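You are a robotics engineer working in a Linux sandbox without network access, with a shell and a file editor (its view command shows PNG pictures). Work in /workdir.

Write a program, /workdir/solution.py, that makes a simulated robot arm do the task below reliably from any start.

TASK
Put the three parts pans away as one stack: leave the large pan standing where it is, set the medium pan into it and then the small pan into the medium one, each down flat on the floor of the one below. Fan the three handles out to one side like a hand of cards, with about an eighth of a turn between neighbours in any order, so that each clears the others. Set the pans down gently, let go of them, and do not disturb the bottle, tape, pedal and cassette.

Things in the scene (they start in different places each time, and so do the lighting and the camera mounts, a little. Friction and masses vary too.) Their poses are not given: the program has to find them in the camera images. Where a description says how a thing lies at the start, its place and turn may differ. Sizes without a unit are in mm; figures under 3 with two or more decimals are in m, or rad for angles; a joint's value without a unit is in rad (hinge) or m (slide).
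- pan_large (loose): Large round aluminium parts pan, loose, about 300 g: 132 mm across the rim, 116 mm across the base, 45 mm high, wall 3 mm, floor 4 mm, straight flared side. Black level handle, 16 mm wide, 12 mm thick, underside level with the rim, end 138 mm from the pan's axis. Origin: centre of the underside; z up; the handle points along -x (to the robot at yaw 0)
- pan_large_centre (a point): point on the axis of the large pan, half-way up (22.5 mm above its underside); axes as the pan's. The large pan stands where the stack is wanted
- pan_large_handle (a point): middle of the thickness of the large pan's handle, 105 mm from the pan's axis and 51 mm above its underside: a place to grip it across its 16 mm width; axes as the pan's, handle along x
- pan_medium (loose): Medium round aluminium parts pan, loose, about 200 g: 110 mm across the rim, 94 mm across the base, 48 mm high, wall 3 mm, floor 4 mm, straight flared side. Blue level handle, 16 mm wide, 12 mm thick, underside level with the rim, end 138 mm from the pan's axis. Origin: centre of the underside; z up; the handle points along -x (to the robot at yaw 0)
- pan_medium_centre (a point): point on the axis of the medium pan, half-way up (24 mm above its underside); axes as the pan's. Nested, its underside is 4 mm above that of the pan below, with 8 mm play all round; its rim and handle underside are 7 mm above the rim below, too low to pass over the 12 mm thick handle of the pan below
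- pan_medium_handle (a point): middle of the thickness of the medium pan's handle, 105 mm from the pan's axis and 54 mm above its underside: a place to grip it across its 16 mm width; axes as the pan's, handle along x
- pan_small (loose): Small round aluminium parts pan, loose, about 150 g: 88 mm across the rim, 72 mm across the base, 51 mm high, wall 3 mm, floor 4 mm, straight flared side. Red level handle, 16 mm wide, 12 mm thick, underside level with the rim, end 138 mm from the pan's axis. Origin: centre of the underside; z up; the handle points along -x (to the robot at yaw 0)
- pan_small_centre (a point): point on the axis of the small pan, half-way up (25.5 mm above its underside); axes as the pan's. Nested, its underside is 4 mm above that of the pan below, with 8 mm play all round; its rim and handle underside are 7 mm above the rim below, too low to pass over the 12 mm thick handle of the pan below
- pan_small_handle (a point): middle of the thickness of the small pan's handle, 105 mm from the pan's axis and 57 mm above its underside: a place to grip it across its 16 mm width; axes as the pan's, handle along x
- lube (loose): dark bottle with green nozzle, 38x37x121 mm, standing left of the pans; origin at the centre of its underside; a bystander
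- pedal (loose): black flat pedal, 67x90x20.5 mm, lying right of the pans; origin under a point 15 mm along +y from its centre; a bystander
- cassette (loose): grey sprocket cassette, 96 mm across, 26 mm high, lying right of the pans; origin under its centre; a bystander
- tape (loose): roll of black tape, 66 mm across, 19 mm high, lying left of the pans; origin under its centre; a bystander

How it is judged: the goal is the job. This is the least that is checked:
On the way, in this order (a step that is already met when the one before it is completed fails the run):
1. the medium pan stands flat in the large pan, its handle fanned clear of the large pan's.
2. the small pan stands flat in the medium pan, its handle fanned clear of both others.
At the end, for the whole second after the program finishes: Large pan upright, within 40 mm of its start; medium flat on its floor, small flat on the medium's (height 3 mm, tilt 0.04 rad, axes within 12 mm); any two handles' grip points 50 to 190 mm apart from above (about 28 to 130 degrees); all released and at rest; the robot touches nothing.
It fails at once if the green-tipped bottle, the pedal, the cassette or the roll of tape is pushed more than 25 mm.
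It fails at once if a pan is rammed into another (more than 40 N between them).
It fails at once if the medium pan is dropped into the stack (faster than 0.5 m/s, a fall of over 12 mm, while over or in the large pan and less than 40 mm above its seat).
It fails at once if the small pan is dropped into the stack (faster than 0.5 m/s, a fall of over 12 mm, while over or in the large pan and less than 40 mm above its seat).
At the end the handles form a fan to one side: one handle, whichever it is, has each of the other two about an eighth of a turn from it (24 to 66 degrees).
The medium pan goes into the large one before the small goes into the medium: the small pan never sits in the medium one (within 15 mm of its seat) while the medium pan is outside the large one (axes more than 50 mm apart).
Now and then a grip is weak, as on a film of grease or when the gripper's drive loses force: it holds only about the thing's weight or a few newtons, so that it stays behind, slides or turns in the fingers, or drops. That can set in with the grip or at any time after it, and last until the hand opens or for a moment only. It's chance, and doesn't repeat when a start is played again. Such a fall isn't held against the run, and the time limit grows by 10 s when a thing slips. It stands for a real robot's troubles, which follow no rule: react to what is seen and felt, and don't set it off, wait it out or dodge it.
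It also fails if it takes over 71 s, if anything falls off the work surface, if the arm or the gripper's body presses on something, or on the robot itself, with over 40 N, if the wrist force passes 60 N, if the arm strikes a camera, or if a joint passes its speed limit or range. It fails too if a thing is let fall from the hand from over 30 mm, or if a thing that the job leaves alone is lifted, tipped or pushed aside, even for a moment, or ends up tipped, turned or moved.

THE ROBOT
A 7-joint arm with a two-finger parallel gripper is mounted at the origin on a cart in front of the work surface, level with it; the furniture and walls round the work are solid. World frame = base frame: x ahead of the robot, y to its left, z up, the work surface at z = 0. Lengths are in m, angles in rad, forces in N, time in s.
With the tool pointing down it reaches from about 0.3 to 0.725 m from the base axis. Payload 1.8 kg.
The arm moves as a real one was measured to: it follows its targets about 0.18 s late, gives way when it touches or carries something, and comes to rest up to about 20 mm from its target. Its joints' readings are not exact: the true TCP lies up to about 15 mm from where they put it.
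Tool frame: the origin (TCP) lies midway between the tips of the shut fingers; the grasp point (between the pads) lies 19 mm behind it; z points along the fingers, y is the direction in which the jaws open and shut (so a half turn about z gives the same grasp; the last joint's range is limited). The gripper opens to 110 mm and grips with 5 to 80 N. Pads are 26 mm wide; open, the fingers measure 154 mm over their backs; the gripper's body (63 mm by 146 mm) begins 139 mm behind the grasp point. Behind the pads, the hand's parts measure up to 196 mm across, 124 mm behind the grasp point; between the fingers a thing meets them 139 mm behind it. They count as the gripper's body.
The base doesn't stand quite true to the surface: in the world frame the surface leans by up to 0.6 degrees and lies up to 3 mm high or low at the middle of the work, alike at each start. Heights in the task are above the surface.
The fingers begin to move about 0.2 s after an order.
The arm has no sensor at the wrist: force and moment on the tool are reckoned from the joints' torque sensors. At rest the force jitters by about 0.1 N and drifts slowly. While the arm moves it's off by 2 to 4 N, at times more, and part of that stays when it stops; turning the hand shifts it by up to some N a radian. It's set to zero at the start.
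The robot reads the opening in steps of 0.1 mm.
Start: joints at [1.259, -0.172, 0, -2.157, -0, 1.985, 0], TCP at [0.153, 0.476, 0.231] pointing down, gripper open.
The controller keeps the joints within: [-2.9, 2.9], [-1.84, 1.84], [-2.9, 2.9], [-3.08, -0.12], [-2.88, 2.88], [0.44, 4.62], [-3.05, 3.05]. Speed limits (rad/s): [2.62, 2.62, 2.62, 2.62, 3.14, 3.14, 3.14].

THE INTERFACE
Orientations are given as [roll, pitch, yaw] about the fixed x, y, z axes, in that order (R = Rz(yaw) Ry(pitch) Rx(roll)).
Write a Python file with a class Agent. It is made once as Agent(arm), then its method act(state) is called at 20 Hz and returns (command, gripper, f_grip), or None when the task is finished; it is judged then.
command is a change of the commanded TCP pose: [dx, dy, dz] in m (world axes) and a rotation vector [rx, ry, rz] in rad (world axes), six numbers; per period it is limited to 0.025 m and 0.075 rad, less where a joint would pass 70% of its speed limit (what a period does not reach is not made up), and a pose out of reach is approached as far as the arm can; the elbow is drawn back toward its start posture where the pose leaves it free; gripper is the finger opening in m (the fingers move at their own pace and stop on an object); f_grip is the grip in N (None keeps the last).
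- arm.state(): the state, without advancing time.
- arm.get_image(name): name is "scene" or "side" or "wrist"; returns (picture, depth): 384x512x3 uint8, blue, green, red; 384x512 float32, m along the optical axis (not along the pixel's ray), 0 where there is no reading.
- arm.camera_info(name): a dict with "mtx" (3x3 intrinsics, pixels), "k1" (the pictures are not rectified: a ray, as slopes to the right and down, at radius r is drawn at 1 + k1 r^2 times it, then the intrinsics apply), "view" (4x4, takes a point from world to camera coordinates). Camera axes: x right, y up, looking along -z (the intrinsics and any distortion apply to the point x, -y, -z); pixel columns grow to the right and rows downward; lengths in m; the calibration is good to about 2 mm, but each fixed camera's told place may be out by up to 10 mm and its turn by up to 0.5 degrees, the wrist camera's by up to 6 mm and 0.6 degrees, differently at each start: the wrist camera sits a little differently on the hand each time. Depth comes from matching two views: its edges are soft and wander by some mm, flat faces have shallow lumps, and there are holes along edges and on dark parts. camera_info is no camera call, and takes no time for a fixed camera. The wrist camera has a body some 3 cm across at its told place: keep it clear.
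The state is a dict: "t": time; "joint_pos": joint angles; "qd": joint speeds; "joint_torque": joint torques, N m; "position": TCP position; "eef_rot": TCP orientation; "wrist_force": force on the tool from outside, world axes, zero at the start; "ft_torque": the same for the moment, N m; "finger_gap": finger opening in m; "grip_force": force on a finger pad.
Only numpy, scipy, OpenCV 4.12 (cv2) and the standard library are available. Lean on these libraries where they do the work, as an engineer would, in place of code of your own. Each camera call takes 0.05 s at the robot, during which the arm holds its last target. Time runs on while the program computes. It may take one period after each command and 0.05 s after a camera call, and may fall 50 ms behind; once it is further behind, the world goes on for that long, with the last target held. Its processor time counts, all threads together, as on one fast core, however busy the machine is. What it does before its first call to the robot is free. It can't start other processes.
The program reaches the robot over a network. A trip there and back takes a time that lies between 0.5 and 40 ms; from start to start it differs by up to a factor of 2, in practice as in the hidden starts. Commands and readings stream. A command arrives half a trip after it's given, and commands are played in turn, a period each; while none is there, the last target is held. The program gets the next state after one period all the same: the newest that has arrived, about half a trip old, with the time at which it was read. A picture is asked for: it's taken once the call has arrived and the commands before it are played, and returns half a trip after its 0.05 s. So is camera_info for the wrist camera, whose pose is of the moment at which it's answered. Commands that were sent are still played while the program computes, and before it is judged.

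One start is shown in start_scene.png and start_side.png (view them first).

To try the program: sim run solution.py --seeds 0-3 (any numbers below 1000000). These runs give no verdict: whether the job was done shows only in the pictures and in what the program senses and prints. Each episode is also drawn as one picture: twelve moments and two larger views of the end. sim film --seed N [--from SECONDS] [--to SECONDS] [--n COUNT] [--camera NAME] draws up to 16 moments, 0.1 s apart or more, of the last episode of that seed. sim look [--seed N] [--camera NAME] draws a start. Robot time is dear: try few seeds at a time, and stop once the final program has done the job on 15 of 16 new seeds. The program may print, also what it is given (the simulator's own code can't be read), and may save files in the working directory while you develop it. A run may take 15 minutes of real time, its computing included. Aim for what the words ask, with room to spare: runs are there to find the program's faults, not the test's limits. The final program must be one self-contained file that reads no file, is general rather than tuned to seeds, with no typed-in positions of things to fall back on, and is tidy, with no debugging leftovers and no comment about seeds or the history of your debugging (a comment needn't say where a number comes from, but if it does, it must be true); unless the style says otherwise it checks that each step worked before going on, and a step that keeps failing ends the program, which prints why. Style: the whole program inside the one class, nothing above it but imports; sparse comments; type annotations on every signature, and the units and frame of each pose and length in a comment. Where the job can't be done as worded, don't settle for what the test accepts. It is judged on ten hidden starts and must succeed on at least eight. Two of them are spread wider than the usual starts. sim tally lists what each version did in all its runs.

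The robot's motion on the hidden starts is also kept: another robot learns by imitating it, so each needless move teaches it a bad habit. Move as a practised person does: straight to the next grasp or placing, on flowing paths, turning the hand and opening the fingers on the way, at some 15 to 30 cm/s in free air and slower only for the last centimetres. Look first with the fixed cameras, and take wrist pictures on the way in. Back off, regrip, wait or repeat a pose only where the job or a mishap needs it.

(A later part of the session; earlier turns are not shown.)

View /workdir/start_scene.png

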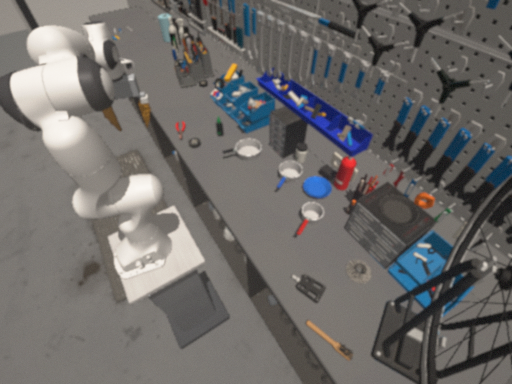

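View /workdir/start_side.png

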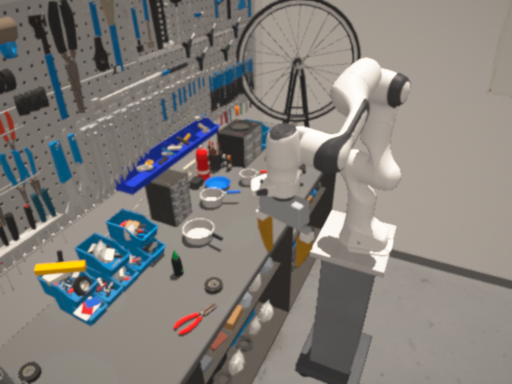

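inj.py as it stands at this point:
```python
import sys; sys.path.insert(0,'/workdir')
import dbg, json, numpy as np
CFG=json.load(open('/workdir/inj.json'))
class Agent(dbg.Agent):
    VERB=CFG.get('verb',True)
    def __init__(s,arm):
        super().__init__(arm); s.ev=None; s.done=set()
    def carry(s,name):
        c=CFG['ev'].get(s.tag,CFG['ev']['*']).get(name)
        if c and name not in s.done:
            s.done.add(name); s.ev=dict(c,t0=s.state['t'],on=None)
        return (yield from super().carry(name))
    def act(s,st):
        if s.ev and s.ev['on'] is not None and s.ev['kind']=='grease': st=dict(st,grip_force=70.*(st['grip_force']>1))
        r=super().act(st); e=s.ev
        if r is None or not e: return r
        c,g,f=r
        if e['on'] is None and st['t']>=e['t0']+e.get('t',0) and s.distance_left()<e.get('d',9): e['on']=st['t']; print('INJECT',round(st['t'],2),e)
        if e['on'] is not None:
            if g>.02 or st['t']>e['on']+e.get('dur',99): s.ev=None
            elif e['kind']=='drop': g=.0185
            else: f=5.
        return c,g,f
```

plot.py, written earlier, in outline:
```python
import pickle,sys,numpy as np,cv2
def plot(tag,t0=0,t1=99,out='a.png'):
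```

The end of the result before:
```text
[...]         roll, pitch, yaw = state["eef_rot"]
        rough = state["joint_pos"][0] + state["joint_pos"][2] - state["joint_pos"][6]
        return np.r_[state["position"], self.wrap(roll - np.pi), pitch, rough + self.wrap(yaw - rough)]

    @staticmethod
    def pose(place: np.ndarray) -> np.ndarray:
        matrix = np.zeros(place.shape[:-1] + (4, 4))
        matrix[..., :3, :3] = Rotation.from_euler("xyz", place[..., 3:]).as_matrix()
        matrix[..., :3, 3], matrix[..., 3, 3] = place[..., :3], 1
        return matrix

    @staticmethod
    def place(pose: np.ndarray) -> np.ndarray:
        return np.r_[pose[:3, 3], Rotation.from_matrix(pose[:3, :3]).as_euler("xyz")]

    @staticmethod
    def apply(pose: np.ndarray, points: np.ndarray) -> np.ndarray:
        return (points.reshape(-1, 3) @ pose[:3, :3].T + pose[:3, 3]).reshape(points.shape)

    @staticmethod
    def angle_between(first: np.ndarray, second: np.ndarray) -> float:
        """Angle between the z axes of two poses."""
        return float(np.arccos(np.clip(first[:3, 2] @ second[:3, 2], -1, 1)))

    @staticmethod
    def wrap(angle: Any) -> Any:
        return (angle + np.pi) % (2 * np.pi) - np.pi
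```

```bash
cd /workdir; awk 'length>120{print NR": "$0}' solution.py; sed -n 297,735p solution.py
```

```bash
cd /workdir; sim run inj.py --seeds 13,15 | cut -c1-170; python3 -c "
from plot import *
pics('239_028',5.9,14.5,'a.png');pics('145_307',6.0,14,'b.png')"
```

```text
137:         while self.time_left() > 0 or (self.time_left() > -1.0 and (np.abs(self.lag()[:3]) > [0.007, 0.007, 0.004]).any()):
208:         looks = [end - ahead for ahead in (0.0, 0.33, 0.55, *np.arange(0.8, 6, 0.4)) if end - ahead > first + 0.2] + [first]
241:                 self.stroke(np.array([0, 0, -self.CREEP_LENGTH, 0, 0, 0]), self.CREEP_LENGTH / self.CREEP + 0.2, ramp=0.2)
445:         point = self.apply(self.pans[name], np.array([-self.grip_radius, 0, self.PANS[name][2] + self.HANDLE_THICKNESS / 2]))
469:             return ("medium", side) if outer < self.fan_cost(large - side * self.FAN, small, False) else ("large", -side)
509:             return f"is not flat on its seat ({offset * 1e3:.0f} mm off, tilt {tilt:.3f} rad, {height * 1e3:.0f} mm high)"
659:         metal, raised = (cv2.remap(layer.astype(np.float32), rim_map, None, cv2.INTER_LINEAR) for layer in (metal, raised))
669:             colour = cv2.remap((low * np.clip(paint[name], 0, 1)).astype(np.float32), handle_map, None, cv2.INTER_LINEAR)
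670:             spokes = -np.linspace(radius + self.NECK, 0.13, 12) / cell * np.array([np.sin(yaws), np.cos(yaws)])[..., None]
674:                 handles = cv2.remap(colour, np.float32(column + spokes[0]), np.float32(row + spokes[1]), cv2.INTER_LINEAR)
820:         mask = cv2.morphologyEx((view.colours[name] & view.valid).astype(np.uint8), cv2.MORPH_CLOSE, np.ones((3, 3), np.uint8))
856:         probes = np.vstack([outline.rim, outline.floor[::4] / 2]) @ poses[:, :3, :3].transpose(0, 2, 1) + poses[:, None, :3, 3]
907:         handle = (out > radius + 0.022) & (out < self.HANDLE_END) & (np.abs(z - height - 0.01) < 0.006) & (np.abs(turn) < 0.45)
944:         right, down = cv2.initInverseRectificationMap(info["mtx"], np.array([info["k1"], 0, 0, 0]), np.eye(3), np.eye(3),
956:         return np.stack([matrix[0, 0] * right * stretch + matrix[0, 2], matrix[1, 1] * down * stretch + matrix[1, 2]], -1), depth
            yield
        self.touching = False

    # ---- Mishaps ----

    def find_in_hand(self, name: str) -> Generator[None, None, bool]:
        """Measures a pan that may have turned or slid between the pads."""
        yield from self.wait(0.15)
        if self.state["finger_gap"] < self.EMPTY:
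            return False
        view = yield from self.look()
        pad = np.array([0, 0, self.GRIP_DEPTH])  # m, hand frame
        grip = self.pose(np.array([self.grip_radius, 0, -self.PANS[name][2] - self.HANDLE_THICKNESS / 2, 0, 0, 0]))
        swings = [np.r_[pad + [x, 0, z], 0, pitch, 0] for pitch in np.arange(-0.5, 1.6, 0.04)
                  for x in np.arange(-0.01, 0.041, 0.005) for z in np.arange(-0.018, 0.007, 0.006)]
        pose = self.fit(name, view, view.hand @ self.pose(np.array(swings)) @ grip)
        if pose is None:
            return False
        self.pans[name], self.in_hand = pose, np.linalg.inv(view.hand) @ pose
        self.track_stack(name, view)
        return True

    def underside(self, name: str) -> float:
        """Height (m) of the pan's lowest point above the surface."""
        return float(self.apply(self.pans[name], self.outlines[name].floor)[:, 2].min() - self.table)

    def put_down(self, name: str) -> Generator:
        """Lowers a badly held pan, letting it pivot flat between the pads, and lets go."""
        pan = self.pans[name] = self.pose(self.hand_place(self.state)) @ self.in_hand
        standing = self.angle_between(pan, np.eye(4)) < 0.1 and self.underside(name) < 0.005
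        if self.state["finger_gap"] > self.EMPTY and not standing:
            pads = self.apply(np.linalg.inv(self.in_hand), np.array([0, 0, self.GRIP_DEPTH]))  # m, pan frame
            tips = self.apply(self.resting_pose(name), np.array([pads[0], 0, self.PANS[name][2] - self.GRIP_DEPTH]))
            move = np.r_[tips, 0, 0, self.goal()[5]] - self.goal()
            self.stroke(move, 0.45 + np.linalg.norm(move[:3]) / 0.08, ramp=0.4)
            free = self.state["wrist_force"][2]
            while self.time_left() > -0.2 and self.state["finger_gap"] > self.EMPTY:
                push = self.state["wrist_force"][2] - free
                self.touching = push > 2.5
                if self.touching:
                    self.force = self.LIGHT_GRIP
                if push > 8.0:
                    break
                yield
        yield from self.release()

    def resting_pose(self, name: str) -> np.ndarray:
        """Where a tipped pan comes to lie flat: on the surface, in a wider pan or on a narrower one."""
        pan, yaw = self.pans[name], self.goal()[5]
        edge = self.PANS[name][1] * np.sign(pan[:2, 0] @ pan[:2, 2])  # m along the pan's x: lands first
        spot = np.r_[pan[:2, 3] + edge * (pan[:2, 0] - [np.cos(yaw), np.sin(yaw)]), self.table]  # m, world frame
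        for other, (radius, _, height) in self.PANS.items():
            under = self.pans[other][:3, 3]
            if other != name and np.linalg.norm(spot[:2] - under[:2]) < radius - 0.005:
                spot = under + [0, 0, self.FLOOR] if radius > self.PANS[name][0] else np.r_[spot[:2], under[2] + height]
        return self.pose(np.r_[spot, 0, 0, yaw])

    def search(self, name: str) -> Generator:
        """Finds a pan again after a mishap, in whatever attitude it lies, and the stack if it is near."""
        yield from self.finish_strokes()
        for source in ("here", "above", "scene", "side"):
            if source in ("scene", "side"):
                score, pose = self.detect(source)[0][name]
                if score < 0.15:
                    continue
                self.pans[name] = pose
            if source != "here":
                yield from self.rise_above(name)
            pose, view = yield from self.find_at_rest(name)
            if pose is not None:
                break
        else:
            raise RuntimeError(f"the {name} pan is lost from sight")
        if self.angle_between(pose, np.eye(4)) > 1.1:
            raise RuntimeError(f"the {name} pan has fallen over and cannot be gripped from above")
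        self.pans[name] = pose
        self.seen.add(name)
        has_moved = np.linalg.norm(pose[:3, 3] - self.picked_from) > 0.015
        if has_moved and np.linalg.norm(pose[:2, 3] - self.pans["large"][:2, 3]) < 0.2:
            self.undisturbed = False
            self.seen.discard("large")
            self.locate_stack(name, view)
            if "large" not in self.seen:
                yield from self.rise_above("large")
                self.locate_stack(name, (yield from self.look()))

    def find_at_rest(self, name: str) -> Generator[None, None, tuple[Optional[np.ndarray], SimpleNamespace]]:
        """The pan's pose, once two wrist pictures running agree on it, and the last view."""
        pose = None
        for count in range(8):
            earlier = pose
            view = yield from self.look()
            pose = self.fit(name, view, self.guesses_from_handle(name, view), starts=4)
            if pose is None and count >= 2:
                break
            if pose is not None and earlier is not None:
                if np.linalg.norm((pose - earlier)[:3, 3]) < 0.003 and self.angle_between(pose, earlier) < 0.02:
                    break
            yield
        return pose, view

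    def rise_above(self, name: str) -> Generator:
        yaw = self.goal()[5]
        spot = self.pans[name][:2, 3] - 0.02 * np.array([np.cos(yaw), np.sin(yaw)])  # m, world frame
        self.travel(np.r_[spot * min(1, 0.66 / np.linalg.norm(spot)), self.table + self.SEARCH, 0, 0, yaw])
        yield from self.finish_strokes(-0.1)

    def stack_shift(self) -> float:
        return float(np.linalg.norm(self.pans["large"][:2, 3] - self.home))

    def slide_stack_back(self) -> Generator:
        """Draws a stack that was shoved in a mishap back to its place, by the large pan's handle."""
        self.choose_grip("large")
        yield from self.finish_strokes(0.2)
        self.travel(self.grasp_place("large", self.APPROACH + 0.01))
        yield from self.finish_strokes(0.2)
        self.stroke(self.grasp_place("large") - self.goal(), 1.2)
        trouble = yield from self.grip("large")
        if not trouble:
            start = self.hand_place(self.state)
            self.touching = True
            self.stroke(np.r_[self.home - self.pans["large"][:2, 3], 0, 0, 0, 0], 1.0)
            yield from self.finish_strokes(-0.3)
            for pose in self.pans.values():
                pose[:2, 3] += (self.hand_place(self.state) - start)[:2]
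            trouble = yield from self.let_go_and_check("small")
        if trouble:
            raise RuntimeError(f"in sliding the stack back, a pan {trouble}")

    # ---- Where to go ----

    def choose_grip(self, name: str) -> None:
        """Where another pan is close to the handle, opens less and grips further out if that is freer."""
        others = np.vstack([self.silhouette(other) for other in self.PANS if other != name])
        others = others[np.linalg.norm(others - self.pans[name][:2, 3], axis=1) > self.GRIP_RADIUS - 0.015]
        spots = np.array([[-radius, 0, self.PANS[name][2]] for radius in (self.GRIP_RADIUS, self.OUTER_GRIP_RADIUS)])
        inner, outer = cKDTree(others).query(self.apply(self.pans[name], spots)[:, :2])[0]
        tight = inner < 0.048
        self.grip_radius = self.OUTER_GRIP_RADIUS if tight and outer > inner else self.GRIP_RADIUS
        self.opening = self.NARROW if tight else self.OPEN

    def silhouette(self, name: str) -> np.ndarray:
        """World xy points (m) round the pan's rim and along its handle."""
        return self.apply(self.pans[name], np.vstack([self.outlines[name].rim, self.outlines[name].handle]))[:, :2]

    def grasp_place(self, name: str, standoff: float = 0.0) -> np.ndarray:
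        """Place of the hand on the pan's handle, drawn back standoff m along the hand's z."""
        pan = self.place(self.pans[name])
        point = self.apply(self.pans[name], np.array([-self.grip_radius, 0, self.PANS[name][2] + self.HANDLE_THICKNESS / 2]))
        bearing = np.arctan2(point[1], point[0])
        turn = np.r_[np.clip(pan[3:5], [-0.6, -0.4], [0.6, 0.5]), bearing + self.wrap(pan[5] - bearing)]
        tip = point + (standoff - self.GRIP_DEPTH) * Rotation.from_euler("xyz", turn).apply([0, 0, 1])
        tip[2] = max(tip[2], self.table + 0.004 + self.OPEN / 2 * abs(np.sin(turn[0])))
        return np.r_[tip, turn]

    def seat_place(self, name: str, height: float) -> np.ndarray:
        """Place of the hand that holds the pan height m above its seat, handle fanned."""
        below = self.pans[self.BELOW[name]]
        neighbour, side = self.fan_side
        yaw = self.place(self.pans[neighbour])[5] + side * self.FAN
        seat = below @ self.pose(np.array([0, 0, self.FLOOR + height, 0, 0, yaw - self.place(below)[5]]))
        hand = self.place(seat @ np.linalg.inv(self.in_hand))
        bearing = np.arctan2(hand[1], hand[0])
        hand[5] = bearing + self.wrap(hand[5] - bearing)
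        return hand

    def choose_fan(self, name: str) -> tuple[str, float]:
        """Tells which handle this pan's goes beside, and on which side (+1 or -1 about z)."""
        large, medium, small = (self.place(self.pans[pan])[5] for pan in self.PANS)
        if name == "small":
            side = np.sign(self.wrap(medium - large))
            outer = self.fan_cost(medium + side * self.FAN, small, False)
            return ("medium", side) if outer < self.fan_cost(large - side * self.FAN, small, False) else ("large", -side)
        costs = {side: self.fan_cost(large + side * self.FAN, medium, True)
                 + min(self.fan_cost(large + step * side * self.FAN, small, False) for step in (-1, 2))
                 for side in (-1.0, 1.0)}
        return "large", min(costs, key=costs.get)

    def fan_cost(self, yaw: float, yaw_now: float, first: bool) -> float:
        """Weighs a pan's yaw in the stack by the turn it takes, the reach and the room round the hand."""
        centre = self.pans["large"][:2, 3]  # m, world frame
        handle = centre - np.outer([self.GRIP_RADIUS, self.HANDLE_END], [np.cos(yaw), np.sin(yaw)])
        reach = np.linalg.norm(handle[0])
        cramped = max(0.0, reach - 0.69) + max(0.0, 0.34 - reach)
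        cramped += max(0.0, 0.065 - self.clearance(handle, 0.03).min())
        cramped += max(0.0, 0.125 - self.clearance(handle[:1], 0.15).min())
        blind = 0.0
        if first:
            # Carried straight ahead, a pan hides the stack from the wrist camera.
            course = centre - self.pans["medium"][:2, 3]
            blind = max(0.0, np.cos(yaw - np.arctan2(course[1], course[0]))) ** 2
            cramped += max(0.0, 0.06 - cKDTree(self.silhouette("small")).query(handle)[0].min())
        sideways = self.wrap(yaw - np.arctan2(centre[1], centre[0]))
        return 0.5 * abs(self.wrap(yaw - yaw_now)) + 0.5 * sideways ** 2 + blind + 150 * cramped

    def clearance(self, points: np.ndarray, height: float) -> np.ndarray:
        """Level distance (m) from world xy points to bystanders and clutter over height m tall."""
        tall = self.clutter[self.clutter[:, 2] > height, :2]
        return cKDTree(tall, balanced_tree=False).query(points)[0] if len(tall) else np.ones(points.shape[:-1])

    def seating(self, name: str) -> tuple[float, float, float, np.ndarray]:
        """Offset from the pan below (m), tilt (rad), height over the seat (m), gaps in the fan (rad)."""
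        pan, below = self.pans[name], self.pans[self.BELOW[name]]
        stacked = list(self.PANS)[:list(self.PANS).index(name) + 1]
        yaws = np.array([self.place(self.pans[each])[5] for each in stacked])
        offset = (np.linalg.inv(below) @ pan)[:3, 3]
        return (float(np.linalg.norm(offset[:2])), self.angle_between(pan, below), float(offset[2] - self.FLOOR),
                np.diff(np.sort(self.wrap(yaws - yaws[0]))))

    def seat_fault(self, name: str) -> Optional[str]:
        offset, tilt, height, fan = self.seating(name)
        if offset > 0.011 or tilt > 0.04 or abs(height) > 0.004:
            return f"is not flat on its seat ({offset * 1e3:.0f} mm off, tilt {tilt:.3f} rad, {height * 1e3:.0f} mm high)"
        if np.abs(fan - self.FAN).max() > 0.25:
            return "has its handle out of the fan"
        return None

    # ---- Motion: the path is a sum of smooth strokes that overlap in time ----

    def stroke(self, move: np.ndarray, duration: float, delay: float = 0.0, ramp: Optional[float] = None,
               bow: Optional[np.ndarray] = None) -> None:
        """Adds a change of place; bow (m, world xy) is how far its middle swings aside."""
        bulge = np.zeros(6) if bow is None else np.r_[bow, 0, 0, 0, 0]
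        self.strokes.append((self.clock + delay, duration, ramp or duration / 2, move, bulge))

    def travel(self, end: np.ndarray, held: Optional[str] = None) -> None:
        """Starts a move to a place: up and level first if need be, and round anything tall."""
        start = self.goal()
        move = end - start
        delay = 0.0
        if move[2] > 0.02 or (held and self.underside(held) < self.CARRY - 0.015):
            rise = move * [0, 0, 1, 1, 1, 0]
            duration = max(0.7, 2 * rise[2] / self.SPEED, 2 * np.abs(rise[3:]).max() / self.TURN)
            self.stroke(rise, duration)
            start, move = start + rise, move - rise
            delay = duration - (0.4 if np.abs(rise[3:]).max() < 0.15 else 0.1)
        share = np.linspace(0, 1, 15)[:, None]
        length = np.linalg.norm(move[:3])
        bows = np.outer(np.arange(-0.12, 0.121, 0.01), [-move[1], move[0]]) / max(length, 0.2)
        line = start + share * move
        tips = line[:, :2] + bows[:, None] * np.sin(np.pi * share)
        if held:
            body = tips + self.grip_radius * np.c_[np.cos(line[:, 5]), np.sin(line[:, 5])]
            room = self.clearance(body, self.CARRY - 0.02) - self.PANS[held][0] - 0.035
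        else:
            room = self.clearance(tips, min(start[2], end[2]) - 0.03) - 0.07
        room = np.minimum(room, np.linalg.norm(tips, axis=-1) - 0.33)
        bow = bows[np.argmin(np.linalg.norm(bows, axis=1) + np.maximum(-room, 0).sum(axis=1))]
        cruise = max(np.hypot(length, 2.5 * np.linalg.norm(bow)) / self.SPEED, np.abs(move[3:]).max() / self.TURN, 0.2)
        self.stroke(move, cruise + 0.55, delay, 0.55, bow)

    def reference(self, time: float) -> np.ndarray:
        """The planned place of the hand at a time on the path's clock."""
        place = self.origin.copy()
        for start, duration, ramp, move, bulge in self.strokes:
            since = np.clip(time - start, 0, duration) - np.array([0, duration - ramp])
            phase = np.clip(since / ramp, 0, 1)
            run = ramp * (phase ** 3 - phase ** 4 / 2) + np.maximum(since - ramp, 0)
            share = (run[0] - run[1]) / (duration - ramp)
            place += share * move + np.sin(np.pi * share) * bulge
        return place

    def goal(self) -> np.ndarray:
        return self.origin + sum(stroke[3] for stroke in self.strokes)

    def lag(self) -> np.ndarray:
        return self.goal() - self.hand_place(self.state)

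    def distance_left(self) -> float:
        return float(np.linalg.norm(self.lag()[:2]))

    def time_left(self) -> float:
        """Seconds until the path ends, not counting small corrections; negative afterwards."""
        ends = [start + duration for start, duration, _, move, _ in self.strokes
                if duration > 0.5 or np.abs(move[:3]).max() > 0.012]
        return max(ends, default=-np.inf) - self.clock

    def halt(self, back: float = 0.0) -> None:
        """Ends the path where it was back s ago."""
        self.origin, self.strokes = self.reference(self.clock - back), []

    def wait(self, duration: float) -> Generator:
        end = self.clock + duration - 1e-6
        while self.clock < end:
            yield

    def finish_strokes(self, early: float = 0.0) -> Generator:
        while self.time_left() > early + 1e-6:
            yield

    def servo(self) -> np.ndarray:
        """The next command: the path, plus what the arm has lately fallen short of its targets."""
        times, targets = (np.array(column) for column in zip(*self.targets))
        if not self.touching:
            past = np.array([np.interp(self.state["t"] - self.AGES, times, axis) for axis in targets.T]).T
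            place = self.hand_place(self.state)
            axes = np.eye(6)
            axes[:2, :2] = np.array([[place[0], -place[1]], [place[1], place[0]]]) / np.hypot(*place[:2])
            past = past @ axes
            error = place @ axes - (self.memory * past).sum(axis=0)
            # The model is least exact along an axis that moves fast, so less is learnt there.
            speed = np.ptp(past[4:16], axis=0) / 0.3 / [0.08, 0.08, 0.08, 0.4, 0.4, 0.4]
            speed[0] = np.hypot(speed[0], speed[2] / 2)
            self.drift += axes @ (0.22 / (1 + speed ** 2) * (error - self.drift @ axes))
            self.drift = np.clip(self.drift, -self.DRIFT_LIMIT, self.DRIFT_LIMIT)
        self.clock += self.pace
        self.pace = self.PERIOD
        step = self.reference(self.clock) - self.drift - targets[-1]
        step /= max(1.0, np.linalg.norm(step[:3]) / 0.0245, np.linalg.norm(step[3:]) / 0.07)
        target = targets[-1] + step
        self.targets.append((self.state["t"], target))
        turn = Rotation.from_euler("xyz", target[3:]) * Rotation.from_euler("xyz", targets[-1, 3:]).inv()
        return np.r_[step[:3], turn.as_rotvec()]

    # ---- Fixed cameras ----

    def survey(self) -> None:
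        """Finds the pans roughly, and everything else that stands on the surface."""
        found, points = self.detect("scene")
        if min(score for score, _ in found.values()) < 0.35:
            other = self.detect("side")[0]
            found = {name: max(found[name], other[name], key=lambda match: match[0]) for name in found}
        out = np.linalg.norm(points[:, :2], axis=1)
        keep = (points[:, 2] > 0.03) & (points[:, 2] < 0.3) & (out > 0.3) & (out < 0.9)
        keep &= np.linalg.norm(points[:, :2] - self.origin[:2], axis=1) > 0.16
        points = points[keep]
        for name, (score, pose) in found.items():
            if score < 0.15:
                raise RuntimeError(f"the fixed cameras do not show the {name} pan")
            self.pans[name] = pose
            points = points[(cKDTree(self.silhouette(name)).query(points[:, :2])[0] > 0.035) | (points[:, 2] > 0.075)]
        self.clutter = np.unique(points.round(2), axis=0)
        self.home = self.pans["large"][:2, 3].copy()

    def detect(self, camera: str) -> tuple[dict[str, tuple[float, np.ndarray]], np.ndarray]:
        """Matches rim and handle of each standing pan: scores and poses, and the world points seen."""
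        image, depth = self.arm.get_image(camera)
        info = self.arm.camera_info(camera)
        eye = np.linalg.inv(info["view"])
        points = self.apply(eye, self.rays(info, depth.shape) * depth[..., None])
        bench = (depth > 0) & (np.abs(points[..., 2]) < 0.04) & (points[..., 0] > 0.3)
        bench &= np.linalg.norm(points[..., :2], axis=-1) < 0.8
        plane = self.fit_plane(points[bench][::5])
        # Scaling each ray so that the surface comes to z = 0 takes out the camera's depth bias.
        scale = eye[2, 3] / (eye[2, 3] - points[..., :2] @ plane[:2] - plane[2])
        points = eye[:3, 3] + (points - eye[:3, 3]) * scale[..., None]
        height = np.where(depth > 0, points[..., 2], -1).astype(np.float32)
        height = np.where(depth > 0, height, cv2.dilate(height, np.ones((3, 3), np.uint8)))
        raised = np.clip((height - 0.015) / 0.018, 0, 1)
        blue, green, red = cv2.split(image.astype(np.float32))
        value = np.maximum(np.maximum(blue, green), red) + 1
        saturation = 1 - (np.minimum(np.minimum(blue, green), red) + 1) / value
        shade = value / np.median(value[bench])
        low = raised * (height < 0.08)
        metal = low * (saturation < 0.25) * np.clip((shade - 0.7) / 0.4, 0, 1)
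        paint = {"large": (0.95 - shade) / 0.3 * (saturation < 0.4),
                 "medium": (blue - red) / value / 0.35, "small": (red - blue) / value / 0.35}

        cell = 0.003  # m, of a top view at rim height
        xs, ys = np.mgrid[0.2:0.85:cell, -0.65:0.65:cell]
        rim_map, handle_map = (self.project(np.dstack([xs, ys, np.full_like(xs, z)]), info["view"], info)[0]
                               .astype(np.float32) for z in (0.048, 0.057))
        metal, raised = (cv2.remap(layer.astype(np.float32), rim_map, None, cv2.INTER_LINEAR) for layer in (metal, raised))
        radii = np.hypot(*np.mgrid[-30:31, -30:31]) * cell
        yaws = np.radians(np.arange(-180, 180, 2))
        found = {}
        for name, (radius, _, _) in self.PANS.items():
            ring = ((radii >= radius - 0.005) & (radii < radius)).astype(np.float32)
            beside = ((radii >= radius + 0.01) & (radii < radius + 0.018)).astype(np.float32)
            inside = (radii < radius / 2).astype(np.float32)
            rims = cv2.filter2D(metal, -1, ring / ring.sum())
            rims -= cv2.filter2D(raised, -1, beside / beside.sum() + inside / inside.sum()) / 2
            colour = cv2.remap((low * np.clip(paint[name], 0, 1)).astype(np.float32), handle_map, None, cv2.INTER_LINEAR)
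            spokes = -np.linspace(radius + self.NECK, 0.13, 12) / cell * np.array([np.sin(yaws), np.cos(yaws)])[..., None]
            matches = []
            for _ in range(5):
                row, column = np.unravel_index(rims.argmax(), rims.shape)
                handles = cv2.remap(colour, np.float32(column + spokes[0]), np.float32(row + spokes[1]), cv2.INTER_LINEAR)
                handles = np.mean([np.roll(handles.mean(axis=1), shift) for shift in range(-2, 3)], axis=0)
                x, y = xs[row, column], ys[row, column]
                matches.append((float(rims[row, column] * handles.max()),
                                self.pose(np.array([x, y, 0, 0, 0, yaws[handles.argmax()]]))))
                cv2.circle(rims, (int(column), int(row)), int(0.06 / cell), -1.0, -1)
            found[name] = max(matches, key=lambda match: match[0])
        return found, points[depth > 0]

    # ---- Wrist camera ----

    def calibrate_wrist_camera(self) -> None:
        """Fixes the camera's pose in the hand frame by the two fingertips in its picture."""
        image, depth = self.arm.get_image("wrist")
        self.lens = self.arm.camera_info("wrist")
        state = self.arm.state()
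        self.mount = np.linalg.inv(self.lens["view"] @ self.pose(self.hand_place(state)))
        rays = self.rays(self.lens, depth.shape)
        self.wrist_rays = np.ascontiguousarray(rays[::2, ::2])
        _, labels, stats, _ = cv2.connectedComponentsWithStats(self.colours(image)["fingers"].astype(np.uint8))
        fingers = 1 + np.argsort(stats[1:, cv2.CC_STAT_AREA])[-2:]
        if len(fingers) < 2:
            return
        tips = []
        for finger, inner in zip(sorted(fingers, key=lambda label: stats[label, cv2.CC_STAT_LEFT]), (np.max, np.min)):
            top = stats[finger, cv2.CC_STAT_TOP]
            column = inner(np.nonzero(labels[top:top + 6] == finger)[1])
            tips.append(self.mount[:3, :3] @ rays[top, column])
        span = np.array([0, state["finger_gap"], 0])  # m, hand frame
        left, right = np.linalg.lstsq(np.c_[tips[0], -tips[1]], span, rcond=None)[0]
        position = self.TIP_CORNER - (left * tips[0] + right * tips[1]) / 2
        if np.linalg.norm(position - self.mount[:3, 3]) < 0.015:
            self.mount[:3, 3] = position

    def look(self) -> Generator[None, None, SimpleNamespace]:
        """Takes a wrist picture on the move; longer steps round the call make up for its hold."""
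        self.pace = 1.6 * self.PERIOD
        yield
        before = self.state
        image, depth = self.arm.get_image("wrist")
        self.state = after = self.arm.state()
        self.targets.append((after["t"] - self.PERIOD, self.targets[-1][1]))
        self.pace = 1.6 * self.PERIOD
        return self.make_view(image, depth, before, after)

    def make_view(self, image: np.ndarray, depth: np.ndarray, before: dict, after: dict) -> SimpleNamespace:
        """World points of a wrist picture at half size, with the poses of hand, camera and surface."""
        start, end = self.hand_place(before), self.hand_place(after)
        share = np.clip((after["t"] - self.PERIOD - before["t"]) / max(after["t"] - before["t"], 1e-3), 0, 1)
        hand = self.pose(start + share * (end - start))
        eye = hand @ self.mount
        filled = np.where(depth > 0, depth, np.float32(9))
        kernel = np.ones((3, 3), np.uint8)
        steady = (depth > 0) & (cv2.dilate(depth, kernel) - cv2.erode(filled, kernel) < 0.012)
        colours = self.colours(np.ascontiguousarray(image[::2, ::2]))
        valid = steady[::2, ::2] & ~colours["fingers"]
        points = self.apply(eye, self.wrist_rays * depth[::2, ::2, None])
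        bench = points[valid & (np.abs(points[..., 2] - self.table) < 0.025)][::15]
        plane = self.fit_plane(bench) if len(bench) > 200 else np.array([0, 0, self.table])
        if np.abs(plane[:2]).max() > 0.05:
            plane = np.array([0, 0, self.table])
        self.table = float(plane @ np.r_[hand[:2, 3], 1])
```

```text
seed 13: ran (25.52 s, 0.39 s of it while the program computed)
  peaks (forces smoothed over 0.04 s; joint_speed as a share of its limit): {'wrist_N': 5.9, 'joint_speed': 0.39}
  printed:
    {'large': array([ 626., -239.,  -40.]), 'medium': array([596., 244., -64.]), 'small': array([590.,  28.,  40.])}
    INJECT 5.41 {'kind': 'weak', 't': 1.45, 't0': 3.85, 'on': 5.4083}
    5.5 s: the medium pan is slipping
    7.3 s: the medium pan has to be gripped anew
    12.2 s: medium pan nested, 3.4 mm off centre, tilt 0.002 rad, -0.1 mm from its seat, handle gaps [44.] degrees
    INJECT 15.32 {'kind': 'weak', 't': 0.5, 't0': 14.8167, 'on': 15.3167}
    15.5 s: the small pan is slipping
    18.2 s: the small pan has to be gripped anew
    23.6 s: small pan nested, 3.3 mm off centre, tilt 0.001 rad, -0.0 mm from its seat, handle gaps [44. 44.] degrees
    24.2 s: done, the large pan 1 mm from its start
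    id 239_028
seed 15: stopped at 39.28 s: the program stopped with an error, or used up its computing time (39.28 s, 0.64 s of it while the program computed)
  peaks (forces smoothed over 0.04 s; joint_speed as a share of its limit): {'wrist_N': 5.78, 'joint_speed': 0.53}
  printed:
    Traceback (most recent call last):
      File "/workdir/inj.py", line 15, in act
        r=super().act(st); e=s.ev
      File "/workdir/dbg.py", line 14, in act
        print('id',s.tag); pickle.dump((s.log,s.pics,s.mount,s.lens,s.clutter),open(f'/workdir/data/r_{s.tag}.pkl','wb'))
                           ~~~~~~~~~~~^^^^^^^^^^^^^^^^^^^^^^^^^^^^^^^^^^^^^^^^^^^^^^^^^^^^^^^^^^^^^^^^^^^^^^^^^^^^^^^^^^^
    OSError: [Errno 27] File too large
    {'large': array([524., 145.,   2.]), 'medium': array([ 605., -218.,   -4.]), 'small': array([521., 307.,  40.])}
    INJECT 6.13 {'kind': 'weak', 'd': 0.1, 't0': 4.6333, 'on': 6.1333}
    6.3 s: the medium pan is slipping
    8.9 s: the medium pan has to be gripped anew
    9.2 s: medium pan nested, 5.9 mm off centre, tilt 0.004 rad, -0.1 mm from its seat, handle gaps [34.] degrees
    INJECT 12.83 {'kind': 'weak', 'd': 0.015, 't0': 11.3417, 'on': 12.8333}
    12.9 s: the small pan is slipping
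    15.3 s: the small pan has to be gripped anew
    19.0 s: the small pan has its handle out of the fan
    24.4 s: the small pan has its handle out of the fan
    27.0 s: the small pan is slipping
    28.4 s: the small pan has to be gripped anew
    33.1 s: the small pan has its handle out of the fan
    38.6 s: the small pan has its handle out of the fan
    Giving up: the small pan is not nested after 6 tries
    id 145_307
seed 13 drawn, picture: /workdir/pics/film_36_13.png
seed 15 drawn, picture: /workdir/pics/film_36_15.png
2 run
Traceback (most recent call last):
  File "<string>", line 3, in <module>
    pics('239_028',5.9,14.5,'a.png');pics('145_307',6.0,14,'b.png')
                                     ~~~~^^^^^^^^^^^^^^^^^^^^^^^^^^
  File "/workdir/plot.py", line 20, in pics
    P=[p for p in pickle.load(open(f'data/r_{tag}.pkl','rb'))[1] if t0<=p[3]['t']<=t1][:16]
                  ~~~~~~~~~~~^^^^^^^^^^^^^^^^^^^^^^^^^^^^^^^^
_pickle.UnpicklingError: pickle data was truncated
```

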